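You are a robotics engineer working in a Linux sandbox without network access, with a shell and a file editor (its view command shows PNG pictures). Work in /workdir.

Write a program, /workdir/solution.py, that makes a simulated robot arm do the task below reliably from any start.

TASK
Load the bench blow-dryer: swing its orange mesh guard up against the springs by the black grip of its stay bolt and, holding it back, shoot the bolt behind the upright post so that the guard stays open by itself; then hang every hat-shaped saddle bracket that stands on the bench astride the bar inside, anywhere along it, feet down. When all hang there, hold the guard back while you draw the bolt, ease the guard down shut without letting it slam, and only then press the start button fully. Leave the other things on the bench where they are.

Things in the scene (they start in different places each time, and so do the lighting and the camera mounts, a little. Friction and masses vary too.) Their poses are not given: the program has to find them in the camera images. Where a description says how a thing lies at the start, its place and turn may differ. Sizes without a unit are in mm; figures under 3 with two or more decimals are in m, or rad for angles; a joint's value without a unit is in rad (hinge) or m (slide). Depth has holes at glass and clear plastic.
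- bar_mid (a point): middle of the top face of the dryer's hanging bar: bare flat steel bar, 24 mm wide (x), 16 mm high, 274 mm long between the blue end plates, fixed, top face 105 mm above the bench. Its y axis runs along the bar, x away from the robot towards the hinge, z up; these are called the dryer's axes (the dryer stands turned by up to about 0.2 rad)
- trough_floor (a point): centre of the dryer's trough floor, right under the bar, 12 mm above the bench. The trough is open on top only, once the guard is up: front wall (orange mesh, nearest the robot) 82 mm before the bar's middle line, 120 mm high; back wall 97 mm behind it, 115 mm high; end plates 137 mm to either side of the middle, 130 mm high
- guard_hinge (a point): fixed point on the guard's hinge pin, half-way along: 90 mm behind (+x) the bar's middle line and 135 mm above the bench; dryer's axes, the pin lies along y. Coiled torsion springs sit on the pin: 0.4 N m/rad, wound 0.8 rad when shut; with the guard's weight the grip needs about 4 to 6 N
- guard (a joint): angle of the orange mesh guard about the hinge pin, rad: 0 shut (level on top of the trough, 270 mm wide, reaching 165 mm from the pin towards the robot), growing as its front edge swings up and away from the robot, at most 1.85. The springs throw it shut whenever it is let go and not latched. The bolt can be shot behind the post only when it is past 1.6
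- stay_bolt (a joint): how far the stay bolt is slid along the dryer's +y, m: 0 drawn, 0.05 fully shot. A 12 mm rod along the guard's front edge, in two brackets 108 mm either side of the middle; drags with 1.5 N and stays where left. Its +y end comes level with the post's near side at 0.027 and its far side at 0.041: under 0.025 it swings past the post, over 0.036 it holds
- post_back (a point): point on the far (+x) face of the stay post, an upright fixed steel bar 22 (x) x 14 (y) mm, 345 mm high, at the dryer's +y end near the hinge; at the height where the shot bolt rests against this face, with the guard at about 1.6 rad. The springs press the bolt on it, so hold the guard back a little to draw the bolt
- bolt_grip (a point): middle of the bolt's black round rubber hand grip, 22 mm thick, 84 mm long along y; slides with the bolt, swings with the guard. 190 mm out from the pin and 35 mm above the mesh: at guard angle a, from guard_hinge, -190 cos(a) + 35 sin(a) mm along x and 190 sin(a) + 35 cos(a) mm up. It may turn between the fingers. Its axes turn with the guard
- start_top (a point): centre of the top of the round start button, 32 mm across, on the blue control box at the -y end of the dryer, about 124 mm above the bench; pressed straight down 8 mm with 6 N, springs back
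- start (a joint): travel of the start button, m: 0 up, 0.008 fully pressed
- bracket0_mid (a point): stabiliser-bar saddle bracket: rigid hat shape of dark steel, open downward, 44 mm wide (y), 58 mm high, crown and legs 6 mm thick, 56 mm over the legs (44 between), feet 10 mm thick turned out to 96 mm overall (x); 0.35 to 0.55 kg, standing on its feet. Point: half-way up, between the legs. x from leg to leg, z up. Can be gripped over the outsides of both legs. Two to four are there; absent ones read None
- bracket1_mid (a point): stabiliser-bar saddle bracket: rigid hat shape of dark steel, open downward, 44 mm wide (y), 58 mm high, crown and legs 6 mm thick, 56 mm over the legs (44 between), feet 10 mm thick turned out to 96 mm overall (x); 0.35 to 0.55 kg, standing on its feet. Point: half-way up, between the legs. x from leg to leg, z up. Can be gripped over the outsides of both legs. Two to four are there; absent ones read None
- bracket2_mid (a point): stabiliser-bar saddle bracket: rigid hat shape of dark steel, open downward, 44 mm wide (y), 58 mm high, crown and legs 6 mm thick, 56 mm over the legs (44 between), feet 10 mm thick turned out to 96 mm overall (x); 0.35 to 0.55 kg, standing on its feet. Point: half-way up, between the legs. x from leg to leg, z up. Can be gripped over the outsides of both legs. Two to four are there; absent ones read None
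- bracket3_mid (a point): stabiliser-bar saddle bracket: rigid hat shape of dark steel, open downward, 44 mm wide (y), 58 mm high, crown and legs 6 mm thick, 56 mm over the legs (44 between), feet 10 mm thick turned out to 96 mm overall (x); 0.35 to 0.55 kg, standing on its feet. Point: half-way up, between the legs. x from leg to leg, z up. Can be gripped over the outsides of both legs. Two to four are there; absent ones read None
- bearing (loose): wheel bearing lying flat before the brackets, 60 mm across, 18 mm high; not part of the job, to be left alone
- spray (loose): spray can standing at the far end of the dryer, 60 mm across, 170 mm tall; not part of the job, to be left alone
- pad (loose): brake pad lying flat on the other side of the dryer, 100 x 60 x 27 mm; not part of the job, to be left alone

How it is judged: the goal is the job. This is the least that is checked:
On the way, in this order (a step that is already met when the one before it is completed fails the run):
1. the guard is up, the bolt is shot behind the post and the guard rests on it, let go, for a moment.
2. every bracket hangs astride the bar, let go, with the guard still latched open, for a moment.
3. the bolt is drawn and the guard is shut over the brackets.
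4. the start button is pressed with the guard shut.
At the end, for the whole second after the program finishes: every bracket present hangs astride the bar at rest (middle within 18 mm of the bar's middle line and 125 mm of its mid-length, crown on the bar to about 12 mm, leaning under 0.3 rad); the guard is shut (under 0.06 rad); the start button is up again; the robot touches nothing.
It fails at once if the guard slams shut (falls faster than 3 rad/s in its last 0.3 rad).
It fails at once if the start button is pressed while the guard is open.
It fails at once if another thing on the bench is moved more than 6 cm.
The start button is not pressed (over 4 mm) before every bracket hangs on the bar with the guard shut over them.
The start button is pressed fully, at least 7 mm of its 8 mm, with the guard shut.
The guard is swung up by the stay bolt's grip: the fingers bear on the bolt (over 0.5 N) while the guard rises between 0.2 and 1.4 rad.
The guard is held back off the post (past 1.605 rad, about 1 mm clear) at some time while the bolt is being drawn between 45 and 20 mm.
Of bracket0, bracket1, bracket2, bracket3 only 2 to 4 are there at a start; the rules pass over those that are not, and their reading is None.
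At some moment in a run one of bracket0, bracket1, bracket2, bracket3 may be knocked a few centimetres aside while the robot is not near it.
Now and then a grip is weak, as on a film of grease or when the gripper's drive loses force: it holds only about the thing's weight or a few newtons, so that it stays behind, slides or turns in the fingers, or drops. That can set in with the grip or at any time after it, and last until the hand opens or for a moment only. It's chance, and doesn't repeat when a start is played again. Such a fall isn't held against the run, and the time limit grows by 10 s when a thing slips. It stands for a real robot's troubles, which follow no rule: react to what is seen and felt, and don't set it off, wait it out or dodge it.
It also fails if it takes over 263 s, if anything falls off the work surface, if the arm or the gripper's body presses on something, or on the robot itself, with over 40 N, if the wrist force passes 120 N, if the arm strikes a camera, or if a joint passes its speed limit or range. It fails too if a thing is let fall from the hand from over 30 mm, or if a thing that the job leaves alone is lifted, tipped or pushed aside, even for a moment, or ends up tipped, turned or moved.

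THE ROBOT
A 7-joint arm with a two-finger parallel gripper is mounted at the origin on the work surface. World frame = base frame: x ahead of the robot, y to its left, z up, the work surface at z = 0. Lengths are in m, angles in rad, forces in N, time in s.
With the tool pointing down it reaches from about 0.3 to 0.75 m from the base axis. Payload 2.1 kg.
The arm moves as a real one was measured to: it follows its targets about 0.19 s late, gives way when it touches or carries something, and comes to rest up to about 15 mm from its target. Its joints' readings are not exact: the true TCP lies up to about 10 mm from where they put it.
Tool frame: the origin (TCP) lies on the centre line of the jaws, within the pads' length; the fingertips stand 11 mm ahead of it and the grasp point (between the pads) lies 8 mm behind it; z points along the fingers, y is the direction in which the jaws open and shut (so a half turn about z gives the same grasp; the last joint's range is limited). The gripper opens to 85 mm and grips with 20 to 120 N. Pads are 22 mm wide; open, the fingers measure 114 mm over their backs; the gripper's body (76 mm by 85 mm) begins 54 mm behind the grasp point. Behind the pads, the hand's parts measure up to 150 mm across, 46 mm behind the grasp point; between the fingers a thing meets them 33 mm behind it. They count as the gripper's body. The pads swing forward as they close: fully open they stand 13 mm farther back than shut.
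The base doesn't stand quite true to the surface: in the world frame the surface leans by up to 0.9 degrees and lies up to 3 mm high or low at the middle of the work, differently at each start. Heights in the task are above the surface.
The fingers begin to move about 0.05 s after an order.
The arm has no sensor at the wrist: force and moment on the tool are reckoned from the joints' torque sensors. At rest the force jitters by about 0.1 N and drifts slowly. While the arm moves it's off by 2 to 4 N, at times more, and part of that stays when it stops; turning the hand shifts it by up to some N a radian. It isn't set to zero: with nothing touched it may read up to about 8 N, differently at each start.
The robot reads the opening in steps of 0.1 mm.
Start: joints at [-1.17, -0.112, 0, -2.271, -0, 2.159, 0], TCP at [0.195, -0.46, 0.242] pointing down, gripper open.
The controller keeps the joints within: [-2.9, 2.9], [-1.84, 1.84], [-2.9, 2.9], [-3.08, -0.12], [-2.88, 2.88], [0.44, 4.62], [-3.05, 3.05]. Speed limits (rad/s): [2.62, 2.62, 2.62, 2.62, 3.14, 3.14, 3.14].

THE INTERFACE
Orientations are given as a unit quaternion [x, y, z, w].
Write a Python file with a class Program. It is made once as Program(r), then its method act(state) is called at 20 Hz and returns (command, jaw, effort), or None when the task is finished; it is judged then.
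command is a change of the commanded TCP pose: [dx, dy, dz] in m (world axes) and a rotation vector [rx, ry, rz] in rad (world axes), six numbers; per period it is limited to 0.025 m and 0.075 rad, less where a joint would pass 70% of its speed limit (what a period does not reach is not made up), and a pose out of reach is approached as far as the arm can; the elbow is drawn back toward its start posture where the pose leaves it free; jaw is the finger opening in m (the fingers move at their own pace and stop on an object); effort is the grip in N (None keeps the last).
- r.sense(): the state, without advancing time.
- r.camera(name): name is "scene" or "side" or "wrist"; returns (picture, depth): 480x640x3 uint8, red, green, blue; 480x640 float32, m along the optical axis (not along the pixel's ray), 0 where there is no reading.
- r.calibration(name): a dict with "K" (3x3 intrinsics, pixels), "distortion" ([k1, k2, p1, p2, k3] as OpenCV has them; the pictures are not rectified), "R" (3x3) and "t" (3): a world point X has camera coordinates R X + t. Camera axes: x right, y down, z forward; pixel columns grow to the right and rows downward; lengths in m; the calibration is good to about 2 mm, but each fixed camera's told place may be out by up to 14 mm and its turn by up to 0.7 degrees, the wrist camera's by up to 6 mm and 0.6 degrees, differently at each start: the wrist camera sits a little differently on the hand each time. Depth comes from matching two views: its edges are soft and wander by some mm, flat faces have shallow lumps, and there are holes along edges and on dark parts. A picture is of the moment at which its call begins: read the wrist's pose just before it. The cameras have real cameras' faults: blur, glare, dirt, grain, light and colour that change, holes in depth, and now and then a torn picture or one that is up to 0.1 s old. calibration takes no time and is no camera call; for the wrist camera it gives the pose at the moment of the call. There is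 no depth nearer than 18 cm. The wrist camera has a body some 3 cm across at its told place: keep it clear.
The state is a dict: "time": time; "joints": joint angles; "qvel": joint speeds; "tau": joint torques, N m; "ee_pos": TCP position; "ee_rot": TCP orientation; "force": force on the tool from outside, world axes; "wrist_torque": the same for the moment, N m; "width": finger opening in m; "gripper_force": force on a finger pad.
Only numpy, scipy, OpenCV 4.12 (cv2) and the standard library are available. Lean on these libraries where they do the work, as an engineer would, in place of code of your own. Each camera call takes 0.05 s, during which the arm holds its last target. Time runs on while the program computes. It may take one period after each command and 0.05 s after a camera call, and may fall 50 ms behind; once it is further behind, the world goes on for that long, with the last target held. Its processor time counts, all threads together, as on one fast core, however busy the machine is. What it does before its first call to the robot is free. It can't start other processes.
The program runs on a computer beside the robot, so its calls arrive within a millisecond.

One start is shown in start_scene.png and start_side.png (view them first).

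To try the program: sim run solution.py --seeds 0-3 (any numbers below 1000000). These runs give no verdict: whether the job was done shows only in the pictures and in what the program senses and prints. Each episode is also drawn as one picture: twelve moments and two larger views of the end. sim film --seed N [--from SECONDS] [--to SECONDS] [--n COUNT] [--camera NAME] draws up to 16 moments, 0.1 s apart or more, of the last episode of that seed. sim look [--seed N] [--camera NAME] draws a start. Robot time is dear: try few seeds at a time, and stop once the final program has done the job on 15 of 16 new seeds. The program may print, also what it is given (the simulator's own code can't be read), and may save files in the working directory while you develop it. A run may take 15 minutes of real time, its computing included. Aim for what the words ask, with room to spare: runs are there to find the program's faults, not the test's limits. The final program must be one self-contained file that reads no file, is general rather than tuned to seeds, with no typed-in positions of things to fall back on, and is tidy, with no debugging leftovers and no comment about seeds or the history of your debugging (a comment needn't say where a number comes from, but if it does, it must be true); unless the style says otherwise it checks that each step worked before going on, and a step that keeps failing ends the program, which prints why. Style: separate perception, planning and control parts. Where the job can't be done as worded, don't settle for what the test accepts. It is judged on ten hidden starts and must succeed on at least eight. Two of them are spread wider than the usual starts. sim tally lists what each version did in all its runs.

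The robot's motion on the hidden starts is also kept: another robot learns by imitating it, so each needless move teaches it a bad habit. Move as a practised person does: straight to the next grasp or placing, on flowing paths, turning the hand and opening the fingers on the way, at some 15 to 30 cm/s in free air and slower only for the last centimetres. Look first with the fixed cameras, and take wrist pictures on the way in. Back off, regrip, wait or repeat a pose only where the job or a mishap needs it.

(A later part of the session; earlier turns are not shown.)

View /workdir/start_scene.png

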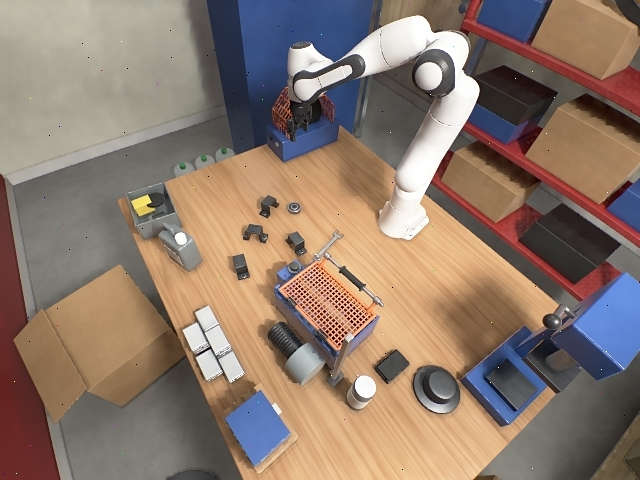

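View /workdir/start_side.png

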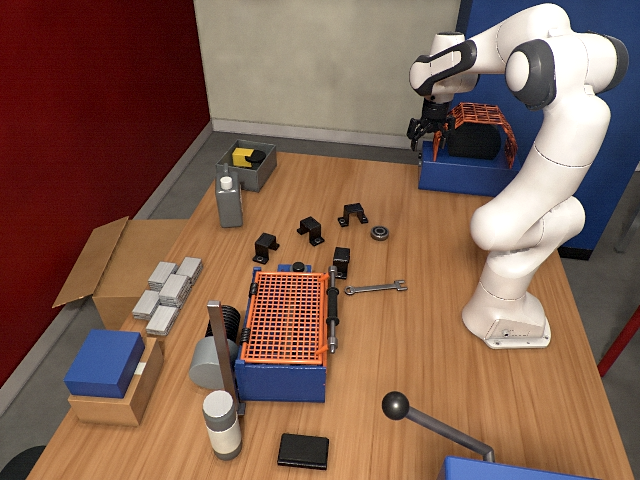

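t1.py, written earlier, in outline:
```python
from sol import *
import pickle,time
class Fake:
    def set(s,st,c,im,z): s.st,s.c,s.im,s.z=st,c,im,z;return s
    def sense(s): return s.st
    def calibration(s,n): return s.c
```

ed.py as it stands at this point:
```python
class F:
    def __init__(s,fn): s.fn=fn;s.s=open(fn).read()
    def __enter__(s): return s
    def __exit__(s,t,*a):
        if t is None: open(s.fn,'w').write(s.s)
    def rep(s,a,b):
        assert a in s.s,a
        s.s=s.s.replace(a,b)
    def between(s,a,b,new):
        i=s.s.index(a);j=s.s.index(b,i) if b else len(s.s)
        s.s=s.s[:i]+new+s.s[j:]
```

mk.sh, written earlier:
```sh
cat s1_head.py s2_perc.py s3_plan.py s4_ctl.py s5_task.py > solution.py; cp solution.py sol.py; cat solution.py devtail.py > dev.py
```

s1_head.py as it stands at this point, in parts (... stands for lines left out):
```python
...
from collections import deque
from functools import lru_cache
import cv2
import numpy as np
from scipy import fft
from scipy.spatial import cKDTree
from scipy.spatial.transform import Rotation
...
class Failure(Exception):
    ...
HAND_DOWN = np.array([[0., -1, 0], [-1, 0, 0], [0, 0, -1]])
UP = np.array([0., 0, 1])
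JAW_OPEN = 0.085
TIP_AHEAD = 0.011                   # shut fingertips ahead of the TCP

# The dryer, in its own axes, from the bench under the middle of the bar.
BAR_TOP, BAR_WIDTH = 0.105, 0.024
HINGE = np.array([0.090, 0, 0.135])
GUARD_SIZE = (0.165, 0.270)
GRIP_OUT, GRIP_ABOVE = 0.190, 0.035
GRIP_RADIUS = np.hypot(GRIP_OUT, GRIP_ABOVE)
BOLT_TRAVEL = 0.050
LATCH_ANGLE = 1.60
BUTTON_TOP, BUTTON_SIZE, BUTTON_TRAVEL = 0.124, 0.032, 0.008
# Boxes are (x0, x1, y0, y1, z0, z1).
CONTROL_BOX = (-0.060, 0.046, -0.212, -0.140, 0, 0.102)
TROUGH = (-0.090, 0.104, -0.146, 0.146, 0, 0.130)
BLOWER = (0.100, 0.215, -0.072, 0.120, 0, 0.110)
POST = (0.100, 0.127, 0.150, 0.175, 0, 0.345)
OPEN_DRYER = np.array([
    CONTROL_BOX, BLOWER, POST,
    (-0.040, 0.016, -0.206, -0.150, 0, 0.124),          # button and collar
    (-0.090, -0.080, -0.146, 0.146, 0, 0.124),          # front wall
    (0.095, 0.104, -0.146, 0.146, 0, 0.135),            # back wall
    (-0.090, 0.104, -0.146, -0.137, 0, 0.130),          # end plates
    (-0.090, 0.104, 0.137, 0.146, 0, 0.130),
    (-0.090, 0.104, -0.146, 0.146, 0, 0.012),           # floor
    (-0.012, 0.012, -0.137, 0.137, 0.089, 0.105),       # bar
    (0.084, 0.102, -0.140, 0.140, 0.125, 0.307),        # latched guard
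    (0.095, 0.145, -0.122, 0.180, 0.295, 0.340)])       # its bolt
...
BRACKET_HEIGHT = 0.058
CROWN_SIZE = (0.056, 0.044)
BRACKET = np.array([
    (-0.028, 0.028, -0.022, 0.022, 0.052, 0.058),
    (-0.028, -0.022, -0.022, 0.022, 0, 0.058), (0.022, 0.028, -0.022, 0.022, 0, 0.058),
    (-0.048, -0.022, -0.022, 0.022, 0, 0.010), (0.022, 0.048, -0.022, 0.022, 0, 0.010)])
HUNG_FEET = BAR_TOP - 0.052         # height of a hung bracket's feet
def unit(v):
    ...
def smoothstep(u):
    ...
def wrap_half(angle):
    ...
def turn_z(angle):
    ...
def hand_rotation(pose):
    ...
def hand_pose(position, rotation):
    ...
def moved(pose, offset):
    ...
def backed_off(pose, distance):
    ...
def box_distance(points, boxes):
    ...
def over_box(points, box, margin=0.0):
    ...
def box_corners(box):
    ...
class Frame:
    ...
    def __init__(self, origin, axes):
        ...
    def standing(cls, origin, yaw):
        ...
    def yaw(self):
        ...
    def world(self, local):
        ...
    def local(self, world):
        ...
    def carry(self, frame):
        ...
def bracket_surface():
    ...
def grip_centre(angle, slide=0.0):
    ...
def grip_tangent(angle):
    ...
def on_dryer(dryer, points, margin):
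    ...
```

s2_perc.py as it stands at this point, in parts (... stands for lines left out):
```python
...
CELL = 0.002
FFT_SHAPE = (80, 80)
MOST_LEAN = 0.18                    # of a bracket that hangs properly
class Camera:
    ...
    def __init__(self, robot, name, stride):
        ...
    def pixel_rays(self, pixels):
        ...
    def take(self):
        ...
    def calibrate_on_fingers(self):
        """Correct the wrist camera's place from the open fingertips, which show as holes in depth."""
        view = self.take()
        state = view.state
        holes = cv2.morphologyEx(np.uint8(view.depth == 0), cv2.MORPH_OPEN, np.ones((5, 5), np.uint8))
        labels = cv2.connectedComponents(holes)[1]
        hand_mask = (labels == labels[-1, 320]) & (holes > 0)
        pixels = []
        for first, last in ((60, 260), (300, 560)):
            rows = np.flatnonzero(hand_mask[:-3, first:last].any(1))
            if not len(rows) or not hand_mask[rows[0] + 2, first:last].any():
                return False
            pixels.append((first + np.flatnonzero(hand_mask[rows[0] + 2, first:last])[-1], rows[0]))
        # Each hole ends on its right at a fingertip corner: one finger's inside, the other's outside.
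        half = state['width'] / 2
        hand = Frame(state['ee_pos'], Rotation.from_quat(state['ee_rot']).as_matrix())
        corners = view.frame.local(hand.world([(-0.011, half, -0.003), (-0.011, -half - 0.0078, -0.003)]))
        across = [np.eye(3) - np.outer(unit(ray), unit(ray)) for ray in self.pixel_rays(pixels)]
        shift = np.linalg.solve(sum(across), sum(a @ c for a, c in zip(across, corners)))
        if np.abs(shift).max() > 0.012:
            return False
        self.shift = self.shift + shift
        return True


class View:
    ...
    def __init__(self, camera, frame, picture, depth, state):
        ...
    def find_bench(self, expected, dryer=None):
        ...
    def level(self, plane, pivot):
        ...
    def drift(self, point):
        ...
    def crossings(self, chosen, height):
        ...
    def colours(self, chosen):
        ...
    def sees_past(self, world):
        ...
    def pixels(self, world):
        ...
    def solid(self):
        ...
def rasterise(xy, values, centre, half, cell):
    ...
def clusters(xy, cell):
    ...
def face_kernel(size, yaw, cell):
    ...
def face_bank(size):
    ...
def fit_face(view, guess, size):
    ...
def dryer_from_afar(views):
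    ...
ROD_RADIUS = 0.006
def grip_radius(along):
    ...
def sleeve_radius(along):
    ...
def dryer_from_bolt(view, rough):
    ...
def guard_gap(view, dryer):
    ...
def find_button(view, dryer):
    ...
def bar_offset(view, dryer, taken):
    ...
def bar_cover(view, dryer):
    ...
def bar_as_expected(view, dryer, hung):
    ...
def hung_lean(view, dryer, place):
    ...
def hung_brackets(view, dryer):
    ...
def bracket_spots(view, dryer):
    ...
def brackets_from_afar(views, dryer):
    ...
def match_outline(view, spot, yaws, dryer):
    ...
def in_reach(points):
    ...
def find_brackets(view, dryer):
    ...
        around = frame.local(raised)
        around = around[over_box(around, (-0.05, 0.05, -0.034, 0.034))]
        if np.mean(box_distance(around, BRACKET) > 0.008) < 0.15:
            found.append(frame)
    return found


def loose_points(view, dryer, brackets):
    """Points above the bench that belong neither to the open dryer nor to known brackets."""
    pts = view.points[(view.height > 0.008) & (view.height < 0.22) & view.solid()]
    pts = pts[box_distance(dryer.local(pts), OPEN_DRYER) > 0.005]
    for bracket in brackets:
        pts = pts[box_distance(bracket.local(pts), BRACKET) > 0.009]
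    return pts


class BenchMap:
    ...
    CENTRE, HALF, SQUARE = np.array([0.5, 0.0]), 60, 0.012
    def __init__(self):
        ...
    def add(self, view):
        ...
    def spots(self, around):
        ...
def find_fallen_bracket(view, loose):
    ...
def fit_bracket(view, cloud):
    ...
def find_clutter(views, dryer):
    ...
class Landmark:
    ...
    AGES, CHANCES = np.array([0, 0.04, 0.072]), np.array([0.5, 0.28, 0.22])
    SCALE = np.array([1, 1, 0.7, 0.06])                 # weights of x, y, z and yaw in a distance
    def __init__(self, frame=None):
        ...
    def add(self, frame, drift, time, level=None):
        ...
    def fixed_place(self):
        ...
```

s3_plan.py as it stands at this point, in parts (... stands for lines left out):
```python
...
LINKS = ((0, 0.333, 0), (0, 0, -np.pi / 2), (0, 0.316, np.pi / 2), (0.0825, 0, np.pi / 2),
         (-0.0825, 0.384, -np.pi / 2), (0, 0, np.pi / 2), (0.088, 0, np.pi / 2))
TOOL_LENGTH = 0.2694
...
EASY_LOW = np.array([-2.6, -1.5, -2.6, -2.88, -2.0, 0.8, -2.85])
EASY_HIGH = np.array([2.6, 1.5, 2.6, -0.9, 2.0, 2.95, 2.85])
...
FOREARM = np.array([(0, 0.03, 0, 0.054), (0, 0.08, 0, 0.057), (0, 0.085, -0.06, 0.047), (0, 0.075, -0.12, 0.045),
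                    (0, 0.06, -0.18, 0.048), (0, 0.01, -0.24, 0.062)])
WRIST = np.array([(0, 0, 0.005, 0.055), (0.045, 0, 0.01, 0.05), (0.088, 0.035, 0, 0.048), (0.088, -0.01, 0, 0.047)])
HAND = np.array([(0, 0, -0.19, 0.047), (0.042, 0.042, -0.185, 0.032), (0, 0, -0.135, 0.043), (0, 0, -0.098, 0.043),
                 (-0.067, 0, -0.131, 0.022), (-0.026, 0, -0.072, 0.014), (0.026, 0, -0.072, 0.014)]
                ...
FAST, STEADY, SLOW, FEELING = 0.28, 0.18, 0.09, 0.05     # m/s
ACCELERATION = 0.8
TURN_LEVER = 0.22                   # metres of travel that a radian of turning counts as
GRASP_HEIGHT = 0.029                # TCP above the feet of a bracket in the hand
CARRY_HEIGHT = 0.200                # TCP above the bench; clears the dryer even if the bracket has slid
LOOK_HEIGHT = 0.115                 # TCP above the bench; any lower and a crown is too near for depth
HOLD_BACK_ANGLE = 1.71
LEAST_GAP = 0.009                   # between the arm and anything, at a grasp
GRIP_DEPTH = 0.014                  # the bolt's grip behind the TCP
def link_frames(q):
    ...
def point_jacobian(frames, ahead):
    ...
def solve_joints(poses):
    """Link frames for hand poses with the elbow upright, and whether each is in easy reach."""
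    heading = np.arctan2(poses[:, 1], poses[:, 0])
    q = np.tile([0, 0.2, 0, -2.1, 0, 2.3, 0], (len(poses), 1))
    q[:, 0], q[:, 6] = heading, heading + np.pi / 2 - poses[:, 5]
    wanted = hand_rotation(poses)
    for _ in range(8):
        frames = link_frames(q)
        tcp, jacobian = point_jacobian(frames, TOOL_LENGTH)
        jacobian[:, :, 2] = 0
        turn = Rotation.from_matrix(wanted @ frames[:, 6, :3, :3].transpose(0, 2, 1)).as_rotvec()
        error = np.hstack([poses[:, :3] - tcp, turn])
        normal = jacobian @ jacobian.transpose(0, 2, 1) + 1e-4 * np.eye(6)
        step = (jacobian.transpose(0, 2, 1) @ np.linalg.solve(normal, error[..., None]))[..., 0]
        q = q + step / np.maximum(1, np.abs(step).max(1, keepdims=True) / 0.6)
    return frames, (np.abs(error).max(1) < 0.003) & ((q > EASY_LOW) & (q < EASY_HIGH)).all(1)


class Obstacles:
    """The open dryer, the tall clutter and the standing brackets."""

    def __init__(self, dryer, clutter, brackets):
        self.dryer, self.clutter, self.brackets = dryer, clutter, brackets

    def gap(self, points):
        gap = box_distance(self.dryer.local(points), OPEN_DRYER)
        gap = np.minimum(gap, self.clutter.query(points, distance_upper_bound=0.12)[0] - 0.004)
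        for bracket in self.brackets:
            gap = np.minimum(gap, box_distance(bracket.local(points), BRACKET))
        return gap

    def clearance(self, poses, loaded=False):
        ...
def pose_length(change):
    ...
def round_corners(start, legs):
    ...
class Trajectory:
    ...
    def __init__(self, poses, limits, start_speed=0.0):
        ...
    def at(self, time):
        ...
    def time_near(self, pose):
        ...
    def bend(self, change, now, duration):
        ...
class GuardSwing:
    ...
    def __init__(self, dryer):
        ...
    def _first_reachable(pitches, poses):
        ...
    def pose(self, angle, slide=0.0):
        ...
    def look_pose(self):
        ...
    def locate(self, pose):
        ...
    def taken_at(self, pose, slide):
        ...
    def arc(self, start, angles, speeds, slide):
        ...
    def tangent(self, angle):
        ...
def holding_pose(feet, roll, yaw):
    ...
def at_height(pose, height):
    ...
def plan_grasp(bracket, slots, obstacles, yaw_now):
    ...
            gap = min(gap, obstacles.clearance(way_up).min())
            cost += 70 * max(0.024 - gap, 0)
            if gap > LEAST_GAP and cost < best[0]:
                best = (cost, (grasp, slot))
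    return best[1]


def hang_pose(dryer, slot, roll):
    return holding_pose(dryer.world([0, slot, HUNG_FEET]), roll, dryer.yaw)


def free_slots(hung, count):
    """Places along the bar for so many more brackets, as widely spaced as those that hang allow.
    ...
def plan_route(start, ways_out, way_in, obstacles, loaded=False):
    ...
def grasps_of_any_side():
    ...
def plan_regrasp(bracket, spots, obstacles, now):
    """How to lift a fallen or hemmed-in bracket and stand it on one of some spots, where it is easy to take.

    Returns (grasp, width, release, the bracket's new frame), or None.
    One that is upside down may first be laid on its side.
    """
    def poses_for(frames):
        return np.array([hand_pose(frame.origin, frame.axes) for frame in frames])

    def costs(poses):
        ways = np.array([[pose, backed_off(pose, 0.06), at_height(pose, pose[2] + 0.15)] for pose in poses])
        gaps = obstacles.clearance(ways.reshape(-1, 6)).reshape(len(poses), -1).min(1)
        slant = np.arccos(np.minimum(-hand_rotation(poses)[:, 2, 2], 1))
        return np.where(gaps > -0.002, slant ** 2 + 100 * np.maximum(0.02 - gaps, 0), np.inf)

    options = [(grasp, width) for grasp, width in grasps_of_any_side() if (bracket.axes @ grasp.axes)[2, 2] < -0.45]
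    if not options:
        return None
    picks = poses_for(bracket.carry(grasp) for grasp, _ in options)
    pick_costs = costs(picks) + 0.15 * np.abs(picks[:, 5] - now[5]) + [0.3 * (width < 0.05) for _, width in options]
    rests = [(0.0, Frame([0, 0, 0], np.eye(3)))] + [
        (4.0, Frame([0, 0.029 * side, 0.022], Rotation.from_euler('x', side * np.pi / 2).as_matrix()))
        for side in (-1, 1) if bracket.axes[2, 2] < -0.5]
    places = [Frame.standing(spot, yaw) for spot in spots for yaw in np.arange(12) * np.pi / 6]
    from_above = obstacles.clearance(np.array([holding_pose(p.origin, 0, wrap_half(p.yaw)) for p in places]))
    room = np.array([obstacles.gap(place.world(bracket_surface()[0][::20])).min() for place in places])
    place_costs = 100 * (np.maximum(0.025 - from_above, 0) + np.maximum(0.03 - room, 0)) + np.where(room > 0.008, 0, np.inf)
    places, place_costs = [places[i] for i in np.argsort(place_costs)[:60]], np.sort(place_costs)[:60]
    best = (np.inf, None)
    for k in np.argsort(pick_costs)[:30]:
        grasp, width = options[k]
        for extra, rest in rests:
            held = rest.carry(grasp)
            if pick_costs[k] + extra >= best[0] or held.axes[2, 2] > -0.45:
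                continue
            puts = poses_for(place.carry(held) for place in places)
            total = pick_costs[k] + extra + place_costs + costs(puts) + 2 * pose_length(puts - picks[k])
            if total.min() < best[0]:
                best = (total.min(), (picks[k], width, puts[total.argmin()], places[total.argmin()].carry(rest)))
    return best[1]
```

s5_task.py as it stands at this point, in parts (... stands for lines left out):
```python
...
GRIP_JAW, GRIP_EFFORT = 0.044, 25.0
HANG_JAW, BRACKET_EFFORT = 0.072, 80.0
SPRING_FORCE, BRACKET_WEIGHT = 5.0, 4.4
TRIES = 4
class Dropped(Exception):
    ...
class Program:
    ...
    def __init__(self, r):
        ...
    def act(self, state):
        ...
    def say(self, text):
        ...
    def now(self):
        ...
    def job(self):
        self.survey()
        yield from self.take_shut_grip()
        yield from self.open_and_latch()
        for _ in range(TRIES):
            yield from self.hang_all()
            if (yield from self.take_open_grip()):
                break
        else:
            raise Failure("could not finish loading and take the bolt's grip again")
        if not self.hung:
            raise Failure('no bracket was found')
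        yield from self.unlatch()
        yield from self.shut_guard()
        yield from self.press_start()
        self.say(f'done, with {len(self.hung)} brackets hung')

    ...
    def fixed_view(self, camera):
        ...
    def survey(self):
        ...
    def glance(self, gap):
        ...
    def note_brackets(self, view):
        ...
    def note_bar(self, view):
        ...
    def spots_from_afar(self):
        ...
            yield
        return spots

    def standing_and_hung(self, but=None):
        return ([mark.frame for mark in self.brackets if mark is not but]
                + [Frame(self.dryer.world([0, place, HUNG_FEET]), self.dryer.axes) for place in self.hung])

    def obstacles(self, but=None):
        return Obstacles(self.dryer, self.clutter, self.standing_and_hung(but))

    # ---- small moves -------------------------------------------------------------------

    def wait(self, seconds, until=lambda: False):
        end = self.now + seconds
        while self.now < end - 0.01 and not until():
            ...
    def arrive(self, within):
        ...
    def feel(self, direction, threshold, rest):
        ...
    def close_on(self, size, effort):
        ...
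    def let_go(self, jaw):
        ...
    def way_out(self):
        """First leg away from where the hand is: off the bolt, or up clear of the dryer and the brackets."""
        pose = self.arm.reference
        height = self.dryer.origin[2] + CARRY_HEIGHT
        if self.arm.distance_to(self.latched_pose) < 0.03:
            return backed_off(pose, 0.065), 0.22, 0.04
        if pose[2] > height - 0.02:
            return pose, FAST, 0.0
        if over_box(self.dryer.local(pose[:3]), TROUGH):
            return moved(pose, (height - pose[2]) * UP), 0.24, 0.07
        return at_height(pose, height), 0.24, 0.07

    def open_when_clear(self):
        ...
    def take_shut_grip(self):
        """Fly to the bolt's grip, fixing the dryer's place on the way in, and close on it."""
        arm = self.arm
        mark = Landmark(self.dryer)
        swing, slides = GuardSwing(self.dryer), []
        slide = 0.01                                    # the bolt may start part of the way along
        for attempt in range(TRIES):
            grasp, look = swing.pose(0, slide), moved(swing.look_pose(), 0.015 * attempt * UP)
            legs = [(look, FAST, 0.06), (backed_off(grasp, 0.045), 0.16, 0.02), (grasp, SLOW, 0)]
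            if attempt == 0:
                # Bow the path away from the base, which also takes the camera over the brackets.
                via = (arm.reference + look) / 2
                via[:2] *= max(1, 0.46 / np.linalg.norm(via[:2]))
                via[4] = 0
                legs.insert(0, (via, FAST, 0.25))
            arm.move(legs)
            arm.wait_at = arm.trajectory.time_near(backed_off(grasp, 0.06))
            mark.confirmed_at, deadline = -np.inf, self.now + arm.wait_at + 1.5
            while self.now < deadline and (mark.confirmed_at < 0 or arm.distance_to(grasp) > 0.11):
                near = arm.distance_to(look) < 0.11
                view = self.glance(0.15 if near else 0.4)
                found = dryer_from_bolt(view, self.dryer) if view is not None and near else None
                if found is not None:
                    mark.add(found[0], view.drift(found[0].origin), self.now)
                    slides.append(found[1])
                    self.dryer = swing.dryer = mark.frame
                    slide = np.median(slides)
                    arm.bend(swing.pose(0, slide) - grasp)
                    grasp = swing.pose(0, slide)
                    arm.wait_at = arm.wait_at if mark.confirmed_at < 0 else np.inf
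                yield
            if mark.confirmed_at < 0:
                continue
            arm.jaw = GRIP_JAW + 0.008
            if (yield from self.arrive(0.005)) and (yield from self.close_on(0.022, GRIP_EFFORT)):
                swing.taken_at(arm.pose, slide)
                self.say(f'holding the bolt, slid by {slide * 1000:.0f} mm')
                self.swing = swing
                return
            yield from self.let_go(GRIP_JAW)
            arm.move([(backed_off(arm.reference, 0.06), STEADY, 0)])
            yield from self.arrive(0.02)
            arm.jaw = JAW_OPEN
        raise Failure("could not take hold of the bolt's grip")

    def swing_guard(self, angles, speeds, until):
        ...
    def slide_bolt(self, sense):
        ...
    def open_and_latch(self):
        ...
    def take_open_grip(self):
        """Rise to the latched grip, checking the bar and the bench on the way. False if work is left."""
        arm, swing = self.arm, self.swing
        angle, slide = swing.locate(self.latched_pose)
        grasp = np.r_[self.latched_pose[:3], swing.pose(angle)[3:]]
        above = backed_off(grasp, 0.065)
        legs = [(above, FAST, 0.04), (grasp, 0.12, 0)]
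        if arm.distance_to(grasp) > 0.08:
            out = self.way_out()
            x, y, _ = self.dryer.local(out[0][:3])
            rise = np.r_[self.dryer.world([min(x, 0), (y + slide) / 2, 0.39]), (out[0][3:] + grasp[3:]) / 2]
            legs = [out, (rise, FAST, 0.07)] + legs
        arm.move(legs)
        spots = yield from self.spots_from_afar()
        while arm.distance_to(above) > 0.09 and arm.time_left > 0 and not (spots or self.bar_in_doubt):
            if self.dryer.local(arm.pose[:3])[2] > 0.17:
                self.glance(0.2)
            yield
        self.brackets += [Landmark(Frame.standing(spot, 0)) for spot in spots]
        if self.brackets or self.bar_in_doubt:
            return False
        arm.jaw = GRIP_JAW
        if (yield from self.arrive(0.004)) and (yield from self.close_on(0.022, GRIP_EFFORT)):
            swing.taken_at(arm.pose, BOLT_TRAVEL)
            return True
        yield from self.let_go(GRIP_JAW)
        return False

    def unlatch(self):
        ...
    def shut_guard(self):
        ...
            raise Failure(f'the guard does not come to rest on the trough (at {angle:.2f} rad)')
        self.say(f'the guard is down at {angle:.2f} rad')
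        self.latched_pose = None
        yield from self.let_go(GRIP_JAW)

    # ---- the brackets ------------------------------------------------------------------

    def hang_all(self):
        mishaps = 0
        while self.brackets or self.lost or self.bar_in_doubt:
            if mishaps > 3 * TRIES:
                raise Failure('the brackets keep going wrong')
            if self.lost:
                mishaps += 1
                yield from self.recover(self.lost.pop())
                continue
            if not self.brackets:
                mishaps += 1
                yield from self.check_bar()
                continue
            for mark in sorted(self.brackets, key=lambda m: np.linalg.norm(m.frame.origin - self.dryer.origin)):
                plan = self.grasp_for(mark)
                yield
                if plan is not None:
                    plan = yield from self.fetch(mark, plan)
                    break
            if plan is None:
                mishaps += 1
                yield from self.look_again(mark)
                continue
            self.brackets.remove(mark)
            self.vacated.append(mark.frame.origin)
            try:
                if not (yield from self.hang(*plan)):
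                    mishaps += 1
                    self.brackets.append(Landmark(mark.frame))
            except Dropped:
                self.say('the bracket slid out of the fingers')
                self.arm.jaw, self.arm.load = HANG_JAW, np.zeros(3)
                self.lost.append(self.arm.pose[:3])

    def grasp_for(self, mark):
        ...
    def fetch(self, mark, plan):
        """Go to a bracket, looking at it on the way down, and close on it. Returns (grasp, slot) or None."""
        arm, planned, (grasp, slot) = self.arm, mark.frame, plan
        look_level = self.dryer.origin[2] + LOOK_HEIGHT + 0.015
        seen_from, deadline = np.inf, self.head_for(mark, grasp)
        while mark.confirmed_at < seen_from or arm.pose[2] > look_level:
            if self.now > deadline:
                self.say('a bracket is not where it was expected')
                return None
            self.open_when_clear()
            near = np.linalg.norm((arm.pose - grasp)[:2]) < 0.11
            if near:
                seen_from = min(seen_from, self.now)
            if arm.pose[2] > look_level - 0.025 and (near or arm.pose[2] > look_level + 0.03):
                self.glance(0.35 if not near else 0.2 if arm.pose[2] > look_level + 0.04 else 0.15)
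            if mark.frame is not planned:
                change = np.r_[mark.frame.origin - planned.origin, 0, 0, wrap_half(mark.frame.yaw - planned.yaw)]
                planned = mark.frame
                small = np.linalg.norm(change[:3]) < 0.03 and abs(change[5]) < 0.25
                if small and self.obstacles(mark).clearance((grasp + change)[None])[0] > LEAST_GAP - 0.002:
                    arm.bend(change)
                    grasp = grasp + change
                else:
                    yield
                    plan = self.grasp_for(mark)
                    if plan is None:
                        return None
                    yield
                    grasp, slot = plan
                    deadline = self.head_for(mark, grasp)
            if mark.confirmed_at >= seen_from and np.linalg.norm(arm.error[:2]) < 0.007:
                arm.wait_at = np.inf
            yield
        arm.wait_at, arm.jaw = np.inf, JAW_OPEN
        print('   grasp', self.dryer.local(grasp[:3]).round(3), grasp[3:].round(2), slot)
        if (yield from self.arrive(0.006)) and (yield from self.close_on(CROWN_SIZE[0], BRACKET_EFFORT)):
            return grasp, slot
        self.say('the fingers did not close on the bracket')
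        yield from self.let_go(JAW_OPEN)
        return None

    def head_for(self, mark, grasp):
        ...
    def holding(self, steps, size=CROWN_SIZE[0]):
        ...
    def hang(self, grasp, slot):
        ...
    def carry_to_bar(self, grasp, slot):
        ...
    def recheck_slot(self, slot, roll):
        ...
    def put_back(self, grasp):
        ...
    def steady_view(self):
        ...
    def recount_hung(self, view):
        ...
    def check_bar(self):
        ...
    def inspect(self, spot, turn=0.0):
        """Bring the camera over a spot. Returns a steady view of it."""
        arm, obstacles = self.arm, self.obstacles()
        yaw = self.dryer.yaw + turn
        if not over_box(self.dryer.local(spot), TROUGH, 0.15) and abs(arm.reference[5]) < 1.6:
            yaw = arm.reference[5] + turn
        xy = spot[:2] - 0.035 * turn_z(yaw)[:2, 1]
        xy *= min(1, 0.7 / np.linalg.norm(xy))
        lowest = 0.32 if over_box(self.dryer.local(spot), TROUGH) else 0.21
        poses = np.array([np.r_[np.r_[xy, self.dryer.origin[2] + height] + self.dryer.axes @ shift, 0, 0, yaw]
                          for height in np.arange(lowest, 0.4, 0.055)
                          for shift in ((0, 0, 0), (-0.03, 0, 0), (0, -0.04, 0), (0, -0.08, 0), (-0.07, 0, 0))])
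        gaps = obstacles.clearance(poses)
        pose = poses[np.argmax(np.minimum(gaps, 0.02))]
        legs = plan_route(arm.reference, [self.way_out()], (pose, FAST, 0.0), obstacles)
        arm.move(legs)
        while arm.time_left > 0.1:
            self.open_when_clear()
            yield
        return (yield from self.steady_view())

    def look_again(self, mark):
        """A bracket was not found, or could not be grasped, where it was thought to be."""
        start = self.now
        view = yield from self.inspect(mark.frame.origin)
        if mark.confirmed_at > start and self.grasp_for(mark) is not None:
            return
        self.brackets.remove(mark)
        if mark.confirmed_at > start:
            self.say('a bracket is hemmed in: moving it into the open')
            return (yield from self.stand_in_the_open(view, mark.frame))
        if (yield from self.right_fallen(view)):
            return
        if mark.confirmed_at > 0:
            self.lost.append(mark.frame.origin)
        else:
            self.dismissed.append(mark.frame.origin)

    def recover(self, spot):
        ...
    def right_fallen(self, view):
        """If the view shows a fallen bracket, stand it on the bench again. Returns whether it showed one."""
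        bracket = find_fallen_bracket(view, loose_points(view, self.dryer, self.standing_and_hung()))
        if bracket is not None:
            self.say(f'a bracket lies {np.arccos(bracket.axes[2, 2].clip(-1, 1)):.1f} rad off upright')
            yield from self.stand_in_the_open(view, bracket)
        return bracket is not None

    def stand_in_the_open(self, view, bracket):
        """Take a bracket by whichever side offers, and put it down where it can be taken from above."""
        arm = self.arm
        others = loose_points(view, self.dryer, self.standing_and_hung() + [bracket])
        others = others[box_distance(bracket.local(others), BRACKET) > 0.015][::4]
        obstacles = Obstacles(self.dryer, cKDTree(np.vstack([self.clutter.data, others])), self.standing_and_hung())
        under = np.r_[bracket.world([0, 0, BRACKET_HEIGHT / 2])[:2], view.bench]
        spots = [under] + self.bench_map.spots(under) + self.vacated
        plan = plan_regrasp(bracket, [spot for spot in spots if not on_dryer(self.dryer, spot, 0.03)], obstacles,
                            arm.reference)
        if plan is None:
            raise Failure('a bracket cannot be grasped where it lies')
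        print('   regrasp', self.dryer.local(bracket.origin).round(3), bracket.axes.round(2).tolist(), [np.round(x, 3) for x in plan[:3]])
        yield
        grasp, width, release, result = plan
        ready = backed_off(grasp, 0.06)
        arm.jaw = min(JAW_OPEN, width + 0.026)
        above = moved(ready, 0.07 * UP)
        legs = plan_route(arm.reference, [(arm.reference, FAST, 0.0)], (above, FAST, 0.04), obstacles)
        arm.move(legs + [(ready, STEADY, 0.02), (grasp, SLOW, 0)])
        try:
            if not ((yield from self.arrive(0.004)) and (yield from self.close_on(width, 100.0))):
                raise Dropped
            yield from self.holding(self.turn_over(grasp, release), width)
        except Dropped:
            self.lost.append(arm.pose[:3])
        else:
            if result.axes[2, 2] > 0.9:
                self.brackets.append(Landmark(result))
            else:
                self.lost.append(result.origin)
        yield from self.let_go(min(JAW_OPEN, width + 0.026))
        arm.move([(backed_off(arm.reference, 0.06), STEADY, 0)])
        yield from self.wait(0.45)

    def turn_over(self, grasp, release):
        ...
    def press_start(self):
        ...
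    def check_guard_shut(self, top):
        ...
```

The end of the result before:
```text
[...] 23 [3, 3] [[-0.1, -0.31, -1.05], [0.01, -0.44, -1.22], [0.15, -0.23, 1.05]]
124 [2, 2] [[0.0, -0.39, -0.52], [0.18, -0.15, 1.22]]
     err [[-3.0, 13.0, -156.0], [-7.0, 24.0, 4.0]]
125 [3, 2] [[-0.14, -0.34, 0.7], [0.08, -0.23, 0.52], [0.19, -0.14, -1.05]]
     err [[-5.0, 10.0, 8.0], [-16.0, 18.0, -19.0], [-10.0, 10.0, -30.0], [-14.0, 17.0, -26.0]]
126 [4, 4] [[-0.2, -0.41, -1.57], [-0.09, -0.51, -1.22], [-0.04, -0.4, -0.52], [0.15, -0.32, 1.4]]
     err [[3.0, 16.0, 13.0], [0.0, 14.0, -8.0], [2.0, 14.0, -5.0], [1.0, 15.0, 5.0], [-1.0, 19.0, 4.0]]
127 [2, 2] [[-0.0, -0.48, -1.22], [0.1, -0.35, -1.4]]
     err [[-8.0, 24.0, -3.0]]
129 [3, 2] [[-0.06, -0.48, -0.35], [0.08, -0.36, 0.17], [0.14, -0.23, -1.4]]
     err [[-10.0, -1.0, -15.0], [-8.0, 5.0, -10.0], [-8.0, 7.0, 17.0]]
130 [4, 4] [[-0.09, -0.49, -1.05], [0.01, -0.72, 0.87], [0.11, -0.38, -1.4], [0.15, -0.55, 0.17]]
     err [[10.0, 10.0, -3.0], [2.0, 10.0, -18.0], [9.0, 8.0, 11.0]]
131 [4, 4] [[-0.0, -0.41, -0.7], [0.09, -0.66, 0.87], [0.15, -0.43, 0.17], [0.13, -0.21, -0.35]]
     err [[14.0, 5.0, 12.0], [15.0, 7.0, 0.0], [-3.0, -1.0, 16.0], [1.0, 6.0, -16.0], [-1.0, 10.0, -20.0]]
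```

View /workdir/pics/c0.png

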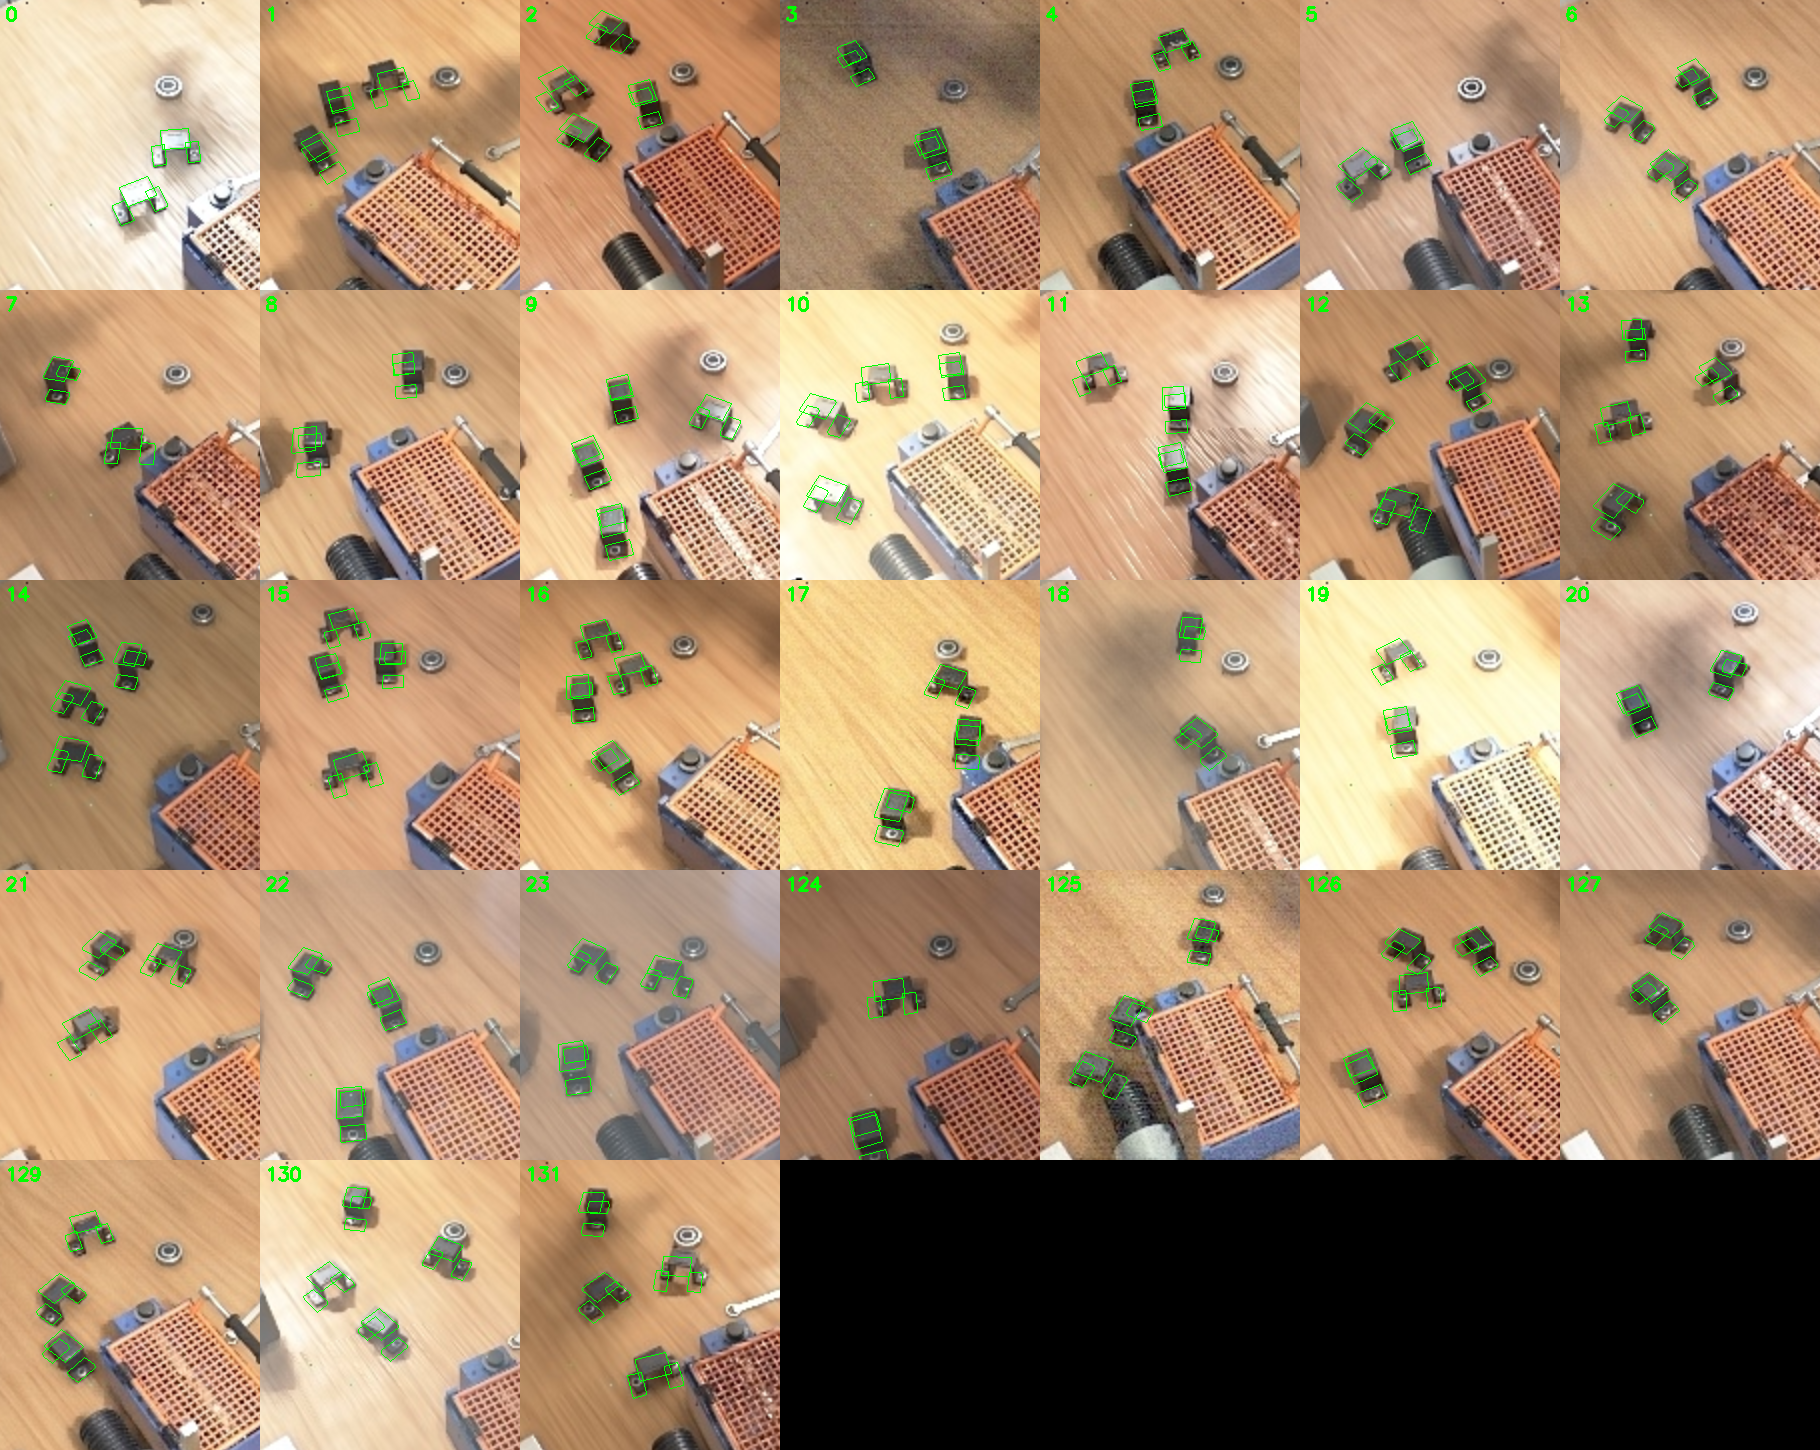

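```bash
cd /workdir && cat > pg.py <<'E'
from t1 import *
import sys
S=pickle.load(open('data/starts.pkl','rb'));rng=np.random.default_rng(0)
for i,(D,B,C) in S.items():
    B=sorted(B,key=lambda b:np.linalg.norm(b.origin-D.origin));C=cKDTree(C);hung=[];vac=[];out=[]
    while B:
        ob=lambda b:Obstacles(D,C,[o for o in B if o is not b]+[Frame(D.world([0,p,HUNG_FEET]),D.axes) for p in hung])
        for b in B:
            p=plan_grasp(b,free_slots(hung,len(B)),ob(b),D.yaw)
            if p is not None:break
        if p is None:
            ring=[b.origin+r*turn_z(a)[:,0] for r in (.1,.15,.2) for a in np.arange(8)*np.pi/4]
            sp=[s for s in [b.origin]+ring+vac if in_reach(s) and not on_dryer(D,s,.03)]
            r=plan_regrasp(b,sp,ob(b),np.r_[b.origin,0,0,D.yaw])
            out.append(('RELOC',D.local(b.origin)[:2].round(2).tolist(),round(b.yaw,2),np.hypot(*b.origin[:2]).round(2),None if r is None else (r[0][3:].round(2).tolist(),r[1],round(float(ob(b).clearance(r[0][None])[0]),3))))
            B.remove(b)
            if r is not None and len(out)<8:B.append(r[3])
            continue
        out.append('r%.2f y%.1f s%.0f g%.0f'%(p[0][3],p[0][5],p[1]*1e3,1e3*ob(b).clearance(p[0][None])[0]));hung.append(p[1]);vac.append(b.origin);B.remove(b)
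    print(i,*out,sep=' | ')
E
python3 pg.py
```

```text
0 | r0.00 y-0.2 s-98 g37 | r0.00 y-0.5 s-23 g45
1 | r0.00 y1.6 s-98 g45 | r0.00 y1.2 s-23 g45 | r0.00 y-0.3 s52 g45
2 | r0.00 y1.2 s-98 g31 | r0.00 y-1.2 s-43 g24 | r0.00 y0.0 s12 g45 | r0.00 y-1.2 s97 g45
3 | r0.00 y1.2 s-98 g36 | r0.00 y1.4 s-23 g45
4 | r0.00 y1.2 s-98 g40 | r0.00 y-0.2 s-23 g45
5 | r0.00 y1.4 s-98 g35 | r0.20 y0.2 s-23 g47
6 | r0.00 y-1.2 s-98 g45 | r0.00 y1.6 s-23 g45 | ('RELOC', [0.07, -0.28], np.float64(-1.4), np.float64(0.6), ([0.0, 0.0, 0.17], 0.044, 0.032)) | r0.00 y1.6 s52 g42
7 | r0.20 y-0.7 s-23 g22 | r0.00 y0.7 s-98 g45
8 | r-0.20 y1.0 s-98 g35 | r0.00 y1.0 s-23 g45
9 | r0.00 y-1.0 s-98 g45 | r0.00 y1.4 s-43 g44 | r0.00 y1.2 s12 g45 | ('RELOC', [0.15, -0.18], np.float64(1.22), np.float64(0.69), ([0.52, 0.0, -0.35], 0.044, 0.014)) | r0.00 y1.0 s97 g30
10 | r0.75 y-1.0 s12 g28 | r0.00 y1.0 s-98 g45 | r0.00 y-0.5 s-43 g45 | r0.00 y-1.0 s97 g45
11 | r0.50 y1.2 s-23 g21 | r0.00 y1.0 s-98 g45 | r0.00 y-0.2 s52 g45
12 | r0.00 y-1.6 s-98 g43 | r0.00 y0.3 s-43 g11 | r0.00 y0.0 s12 g45 | ('RELOC', [0.2, -0.11], np.float64(-0.87), np.float64(0.69), None)
13 | r0.20 y0.3 s-43 g28 | r0.00 y-0.3 s-98 g45 | r0.00 y1.6 s12 g45 | r0.00 y1.0 s97 g45
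14 | r0.00 y-0.9 s-98 g45 | r0.00 y-1.0 s-43 g45 | r0.00 y0.7 s12 g45 | r0.00 y1.4 s97 g45
15 | r0.00 y-0.3 s-98 g45 | r0.00 y0.9 s-43 g45 | r0.00 y1.2 s12 g45 | r0.00 y-0.3 s97 g45
16 | r0.00 y1.6 s-98 g29 | r0.00 y-0.3 s-43 g22 | r0.00 y1.0 s12 g45 | r0.00 y-0.3 s97 g45
17 | r0.35 y0.7 s-23 g23 | r0.50 y0.9 s52 g24 | r0.00 y-1.0 s-98 g45
18 | r0.00 y-1.4 s-98 g27 | r0.00 y0.9 s-23 g45
19 | r0.00 y1.2 s-98 g45 | r0.00 y0.0 s-23 g45
20 | r0.00 y0.5 s-98 g45 | r0.00 y1.4 s-23 g45
21 | r0.00 y0.0 s-98 g45 | r0.00 y-1.0 s-23 g42 | r0.00 y0.3 s52 g45
22 | r0.00 y1.4 s-98 g45 | r0.00 y0.5 s-23 g45 | ('RELOC', [0.16, -0.15], np.float64(1.05), np.float64(0.68), ([1.05, 0.0, -0.52], 0.044, -0.002)) | r0.00 y1.0 s52 g39
23 | r0.00 y-1.0 s-98 g45 | r0.00 y-1.2 s-23 g45 | ('RELOC', [0.15, -0.23], np.float64(1.05), np.float64(0.68), ([0.52, 0.0, -0.52], 0.044, 0.026)) | r0.00 y1.0 s52 g28
124 | r0.00 y-0.5 s-98 g45 | ('RELOC', [0.18, -0.15], np.float64(1.22), np.float64(0.71), ([0.79, 0.0, -0.35], 0.044, 0.02)) | r0.00 y1.0 s-23 g26
125 | r0.50 y0.5 s-23 g31 | r0.00 y0.7 s-98 g45 | ('RELOC', [0.19, -0.14], np.float64(-1.05), np.float64(0.7), None)
126 | r0.20 y1.4 s-43 g32 | r0.00 y-0.5 s-98 g45 | r0.00 y1.6 s12 g45 | r0.00 y-1.2 s97 g45
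127 | r0.00 y-1.4 s-98 g45 | r0.00 y-1.2 s-23 g45
129 | r0.00 y0.2 s-98 g45 | r0.00 y-0.3 s-23 g45 | ('RELOC', [0.14, -0.23], np.float64(-1.4), np.float64(0.67), ([0.26, 0.0, 0.17], 0.044, 0.017)) | r0.00 y-1.6 s52 g31
130 | r0.00 y-1.4 s-98 g45 | r0.00 y-1.0 s-43 g45 | r0.00 y0.2 s12 g45 | r0.00 y0.9 s97 g45
131 | r0.50 y-0.3 s-43 g9 | r0.00 y-0.7 s-98 g45 | r0.00 y0.2 s12 g45 | r0.00 y0.9 s97 g45
```

```bash
cd /workdir && python3 - <<'E'
from ed import F
with F('s1_head.py') as f:
    f.rep('GRIP_RADIUS = np.hypot(GRIP_OUT, GRIP_ABOVE)\n','')
    f.rep('''OPEN_DRYER = np.array([
    CONTROL_BOX, BLOWER, POST,
    (-0.040, 0.016, -0.206, -0.150, 0, 0.124),          # button and collar
''','''BUTTON = (-0.040, 0.016, -0.206, -0.150, 0, BUTTON_TOP)
SHUT_DRYER = np.array([
    CONTROL_BOX, BLOWER, POST, BUTTON, TROUGH,
    (-0.080, 0.104, -0.140, 0.140, 0.125, 0.147),       # guard
    (-0.118, -0.070, -0.172, 0.150, 0.130, 0.188)])     # its bolt
OPEN_DRYER = np.array([
    CONTROL_BOX, BLOWER, POST, BUTTON,
''')
with F('s2_perc.py') as f:
    f.rep('''def loose_points(view, dryer, brackets):
    """Points above the bench that belong neither to the open dryer nor to known brackets."""''','''def loose_points(view, dryer, shape, brackets):
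    """Points above the bench that belong neither to the dryer, given as boxes, nor to known brackets."""''')
    f.rep('box_distance(dryer.local(pts), OPEN_DRYER) > 0.005','box_distance(dryer.local(pts), shape) > 0.005')
with F('s3_plan.py') as f:
    f.rep('''    """The open dryer, the tall clutter and the standing brackets."""

    def __init__(self, dryer, clutter, brackets):
        self.dryer, self.clutter, self.brackets = dryer, clutter, brackets
''','''    """The dryer, the clutter and the other brackets."""

    def __init__(self, dryer, clutter, brackets, shape=OPEN_DRYER):
        self.dryer, self.clutter, self.brackets, self.shape = dryer, clutter, brackets, shape
''')
    f.rep('box_distance(self.dryer.local(points), OPEN_DRYER)','box_distance(self.dryer.local(points), self.shape)')
    f.rep('''    from_above = obstacles.clearance(np.array(''','''    when_open = Obstacles(obstacles.dryer, obstacles.clutter, obstacles.brackets)
    from_above = when_open.clearance(np.array(''')
    f.rep('''def hang_pose(dryer, slot, roll):''','''def barred_by_open_guard(bracket, dryer, clutter):
    """Whether a roughly known bracket stands behind the dryer where the open guard would keep the arm from it."""
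    obstacles, slots = Obstacles(dryer, clutter, []), free_slots([], 3)
    return dryer.local(bracket.origin)[0] > HINGE[0] and all(
        plan_grasp(Frame.standing(bracket.origin, bracket.yaw + doubt), slots, obstacles, dryer.yaw) is None
        for doubt in (0, -0.12, 0.12))


def hang_pose(dryer, slot, roll):''')
with F('s5_task.py') as f:
    f.rep('''        self.survey()
        yield from self.take_shut_grip()''','''        self.survey()
        yield from self.clear_behind_guard()
        yield from self.take_shut_grip()''')
    f.rep('''    def obstacles(self, but=None):
        return Obstacles(self.dryer, self.clutter, self.standing_and_hung(but))
''','''    @property
    def dryer_shape(self):
        return SHUT_DRYER if self.latched_pose is None else OPEN_DRYER

    def obstacles(self, but=None):
        return Obstacles(self.dryer, self.clutter, self.standing_and_hung(but), self.dryer_shape)
''')
    f.rep('if self.arm.distance_to(self.latched_pose) < 0.03:','if self.latched_pose is not None and self.arm.distance_to(self.latched_pose) < 0.03:')
    f.rep('''                via = (arm.reference + look) / 2
                via[:2] *= max(1, 0.46 / np.linalg.norm(via[:2]))
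                via[4] = 0
                legs.insert(0, (via, FAST, 0.25))
''','''                out = self.way_out()
                via = (out[0] + look) / 2
                via[:2] *= max(1, 0.46 / np.linalg.norm(via[:2]))
                via[4] = 0
                legs = [out, (via, FAST, 0.25)] + legs
''')
    f.rep('''    def hang_all(self):
''','''    def clear_behind_guard(self):
        """While the guard is still shut, move into the open any bracket that could not be reached past it."""
        for mark in [m for m in self.brackets if barred_by_open_guard(m.frame, self.dryer, self.clutter)]:
            self.say('a bracket would be out of reach behind the open guard: moving it first')
            view = yield from self.inspect(mark.frame.origin)
            if mark.confirmed_at > 0:
                self.brackets.remove(mark)
                if not (yield from self.stand_in_the_open(view, mark.frame)):
                    self.brackets.append(mark)
        for _ in range(TRIES):
            if self.lost:
                yield from self.recover(self.lost.pop())

    def hang_all(self):
''')
    f.rep('''            self.open_when_clear()
            yield
        return (yield from self.steady_view())''','''            self.open_when_clear()
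            if self.latched_pose is None and arm.time_left > 0.3:
                self.glance(0.4)
            yield
        return (yield from self.steady_view())''')
    f.rep('''            return (yield from self.stand_in_the_open(view, mark.frame))
''','''            if not (yield from self.stand_in_the_open(view, mark.frame)):
                raise Failure('a bracket cannot be grasped where it stands')
            return
''')
    f.rep('loose_points(view, self.dryer, self.standing_and_hung()))','loose_points(view, self.dryer, self.dryer_shape, self.standing_and_hung()))')
    f.rep('''            yield from self.stand_in_the_open(view, bracket)
''','''            if not (yield from self.stand_in_the_open(view, bracket)):
                raise Failure('a fallen bracket cannot be grasped where it lies')
''')
    f.rep('''where it can be taken from above."""
        arm = self.arm
        others = loose_points(view, self.dryer, self.standing_and_hung() + [bracket])
''','''where it can be taken from above.

        False if no side offers.
        """
        arm, known = self.arm, self.standing_and_hung()
        others = loose_points(view, self.dryer, self.dryer_shape, known + [bracket])
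''')
    f.rep("cKDTree(np.vstack([self.clutter.data, others])), self.standing_and_hung())","cKDTree(np.vstack([self.clutter.data, others])), known, self.dryer_shape)")
    f.rep("""            raise Failure('a bracket cannot be grasped where it lies')
""","""            return False
""")
    f.rep('''        yield from self.wait(0.45)
''','''        yield from self.wait(0.45)
        return True
''')
with F('pg.py') as f:
    f.rep('''    while B:
''','''    for b in [b for b in B if barred_by_open_guard(b,D,C)]:
        ring=[b.origin+r*turn_z(a)[:,0] for r in (.1,.15,.2) for a in np.arange(8)*np.pi/4]
        sp=[s for s in [b.origin]+ring if in_reach(s) and not on_dryer(D,s,.03)];o=Obstacles(D,C,[o for o in B if o is not b],SHUT_DRYER)
        t=time.process_time();r=plan_regrasp(b,sp,o,np.r_[b.origin,0,0,0])
        out.append(('PRE',D.local(b.origin)[:2].round(2).tolist(),None if r is None else (r[0][3:].round(2).tolist(),r[1],round(float(o.clearance(r[0][None])[0]),3),D.local(r[3].origin).round(2).tolist(),r[2][3:].round(2).tolist()),round(time.process_time()-t,2)))
        if r is not None:B.remove(b);B.append(r[3])
    while B:
''')
E
sh mk.sh; python3 pg.py | grep -E "PRE|RELOC"
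```

```text
6 | r0.00 y-1.2 s-98 g45 | r0.00 y1.6 s-23 g45 | ('RELOC', [0.07, -0.28], np.float64(-1.4), np.float64(0.6), ([0.0, 0.0, 0.17], 0.044, 0.032)) | r0.00 y1.6 s52 g42
9 | ('PRE', [0.15, -0.18], ([0.26, 0.0, 1.22], 0.056, 0.018, [0.01, -0.32, 0.0], [0.26, 0.0, 1.57]), 0.61) | r0.00 y-1.0 s-98 g45 | r0.00 y1.4 s-43 g44 | r0.00 y1.2 s12 g27 | r0.00 y-1.6 s97 g34
12 | ('PRE', [0.2, -0.11], ([0.26, 0.0, 0.7], 0.044, 0.022, [0.08, -0.27, 0.0], [0.26, 0.0, 1.57]), 0.51) | r0.00 y-1.6 s-98 g43 | r0.00 y0.3 s-43 g11 | r0.00 y0.0 s12 g45 | r0.20 y0.0 s97 g21
22 | ('PRE', [0.16, -0.15], ([0.26, 0.0, 1.05], 0.056, 0.012, [0.18, -0.34, 0.0], [0.26, 0.0, -1.05]), 0.36) | r0.00 y1.4 s-98 g45 | r0.00 y0.5 s-23 g45 | r0.00 y-1.0 s52 g27
23 | ('PRE', [0.15, -0.23], ([0.0, 0.0, 1.05], 0.056, 0.04, [0.09, -0.31, 0.0], [0.0, 0.0, 1.05]), 0.37) | r0.00 y-1.0 s-98 g45 | r0.00 y-1.2 s-23 g45 | r0.00 y1.0 s52 g28
124 | ('PRE', [0.18, -0.15], ([0.52, 0.0, -0.35], 0.044, 0.019, [0.08, -0.27, 0.0], [0.52, 0.0, -0.52]), 0.42) | r0.00 y-0.5 s-98 g45 | r0.00 y1.0 s-23 g26
125 | ('PRE', [0.19, -0.14], ([0.26, 0.0, 0.52], 0.044, 0.039, [0.21, -0.34, 0.0], [0.26, 0.0, -0.52]), 0.48) | r0.50 y0.5 s-23 g31 | r0.00 y0.7 s-98 g45 | r0.00 y1.0 s52 g26
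129 | r0.00 y0.2 s-98 g45 | r0.00 y-0.3 s-23 g45 | ('RELOC', [0.14, -0.23], np.float64(-1.4), np.float64(0.67), ([0.26, 0.0, 0.17], 0.044, 0.017)) | r0.00 y-1.6 s52 g31
```

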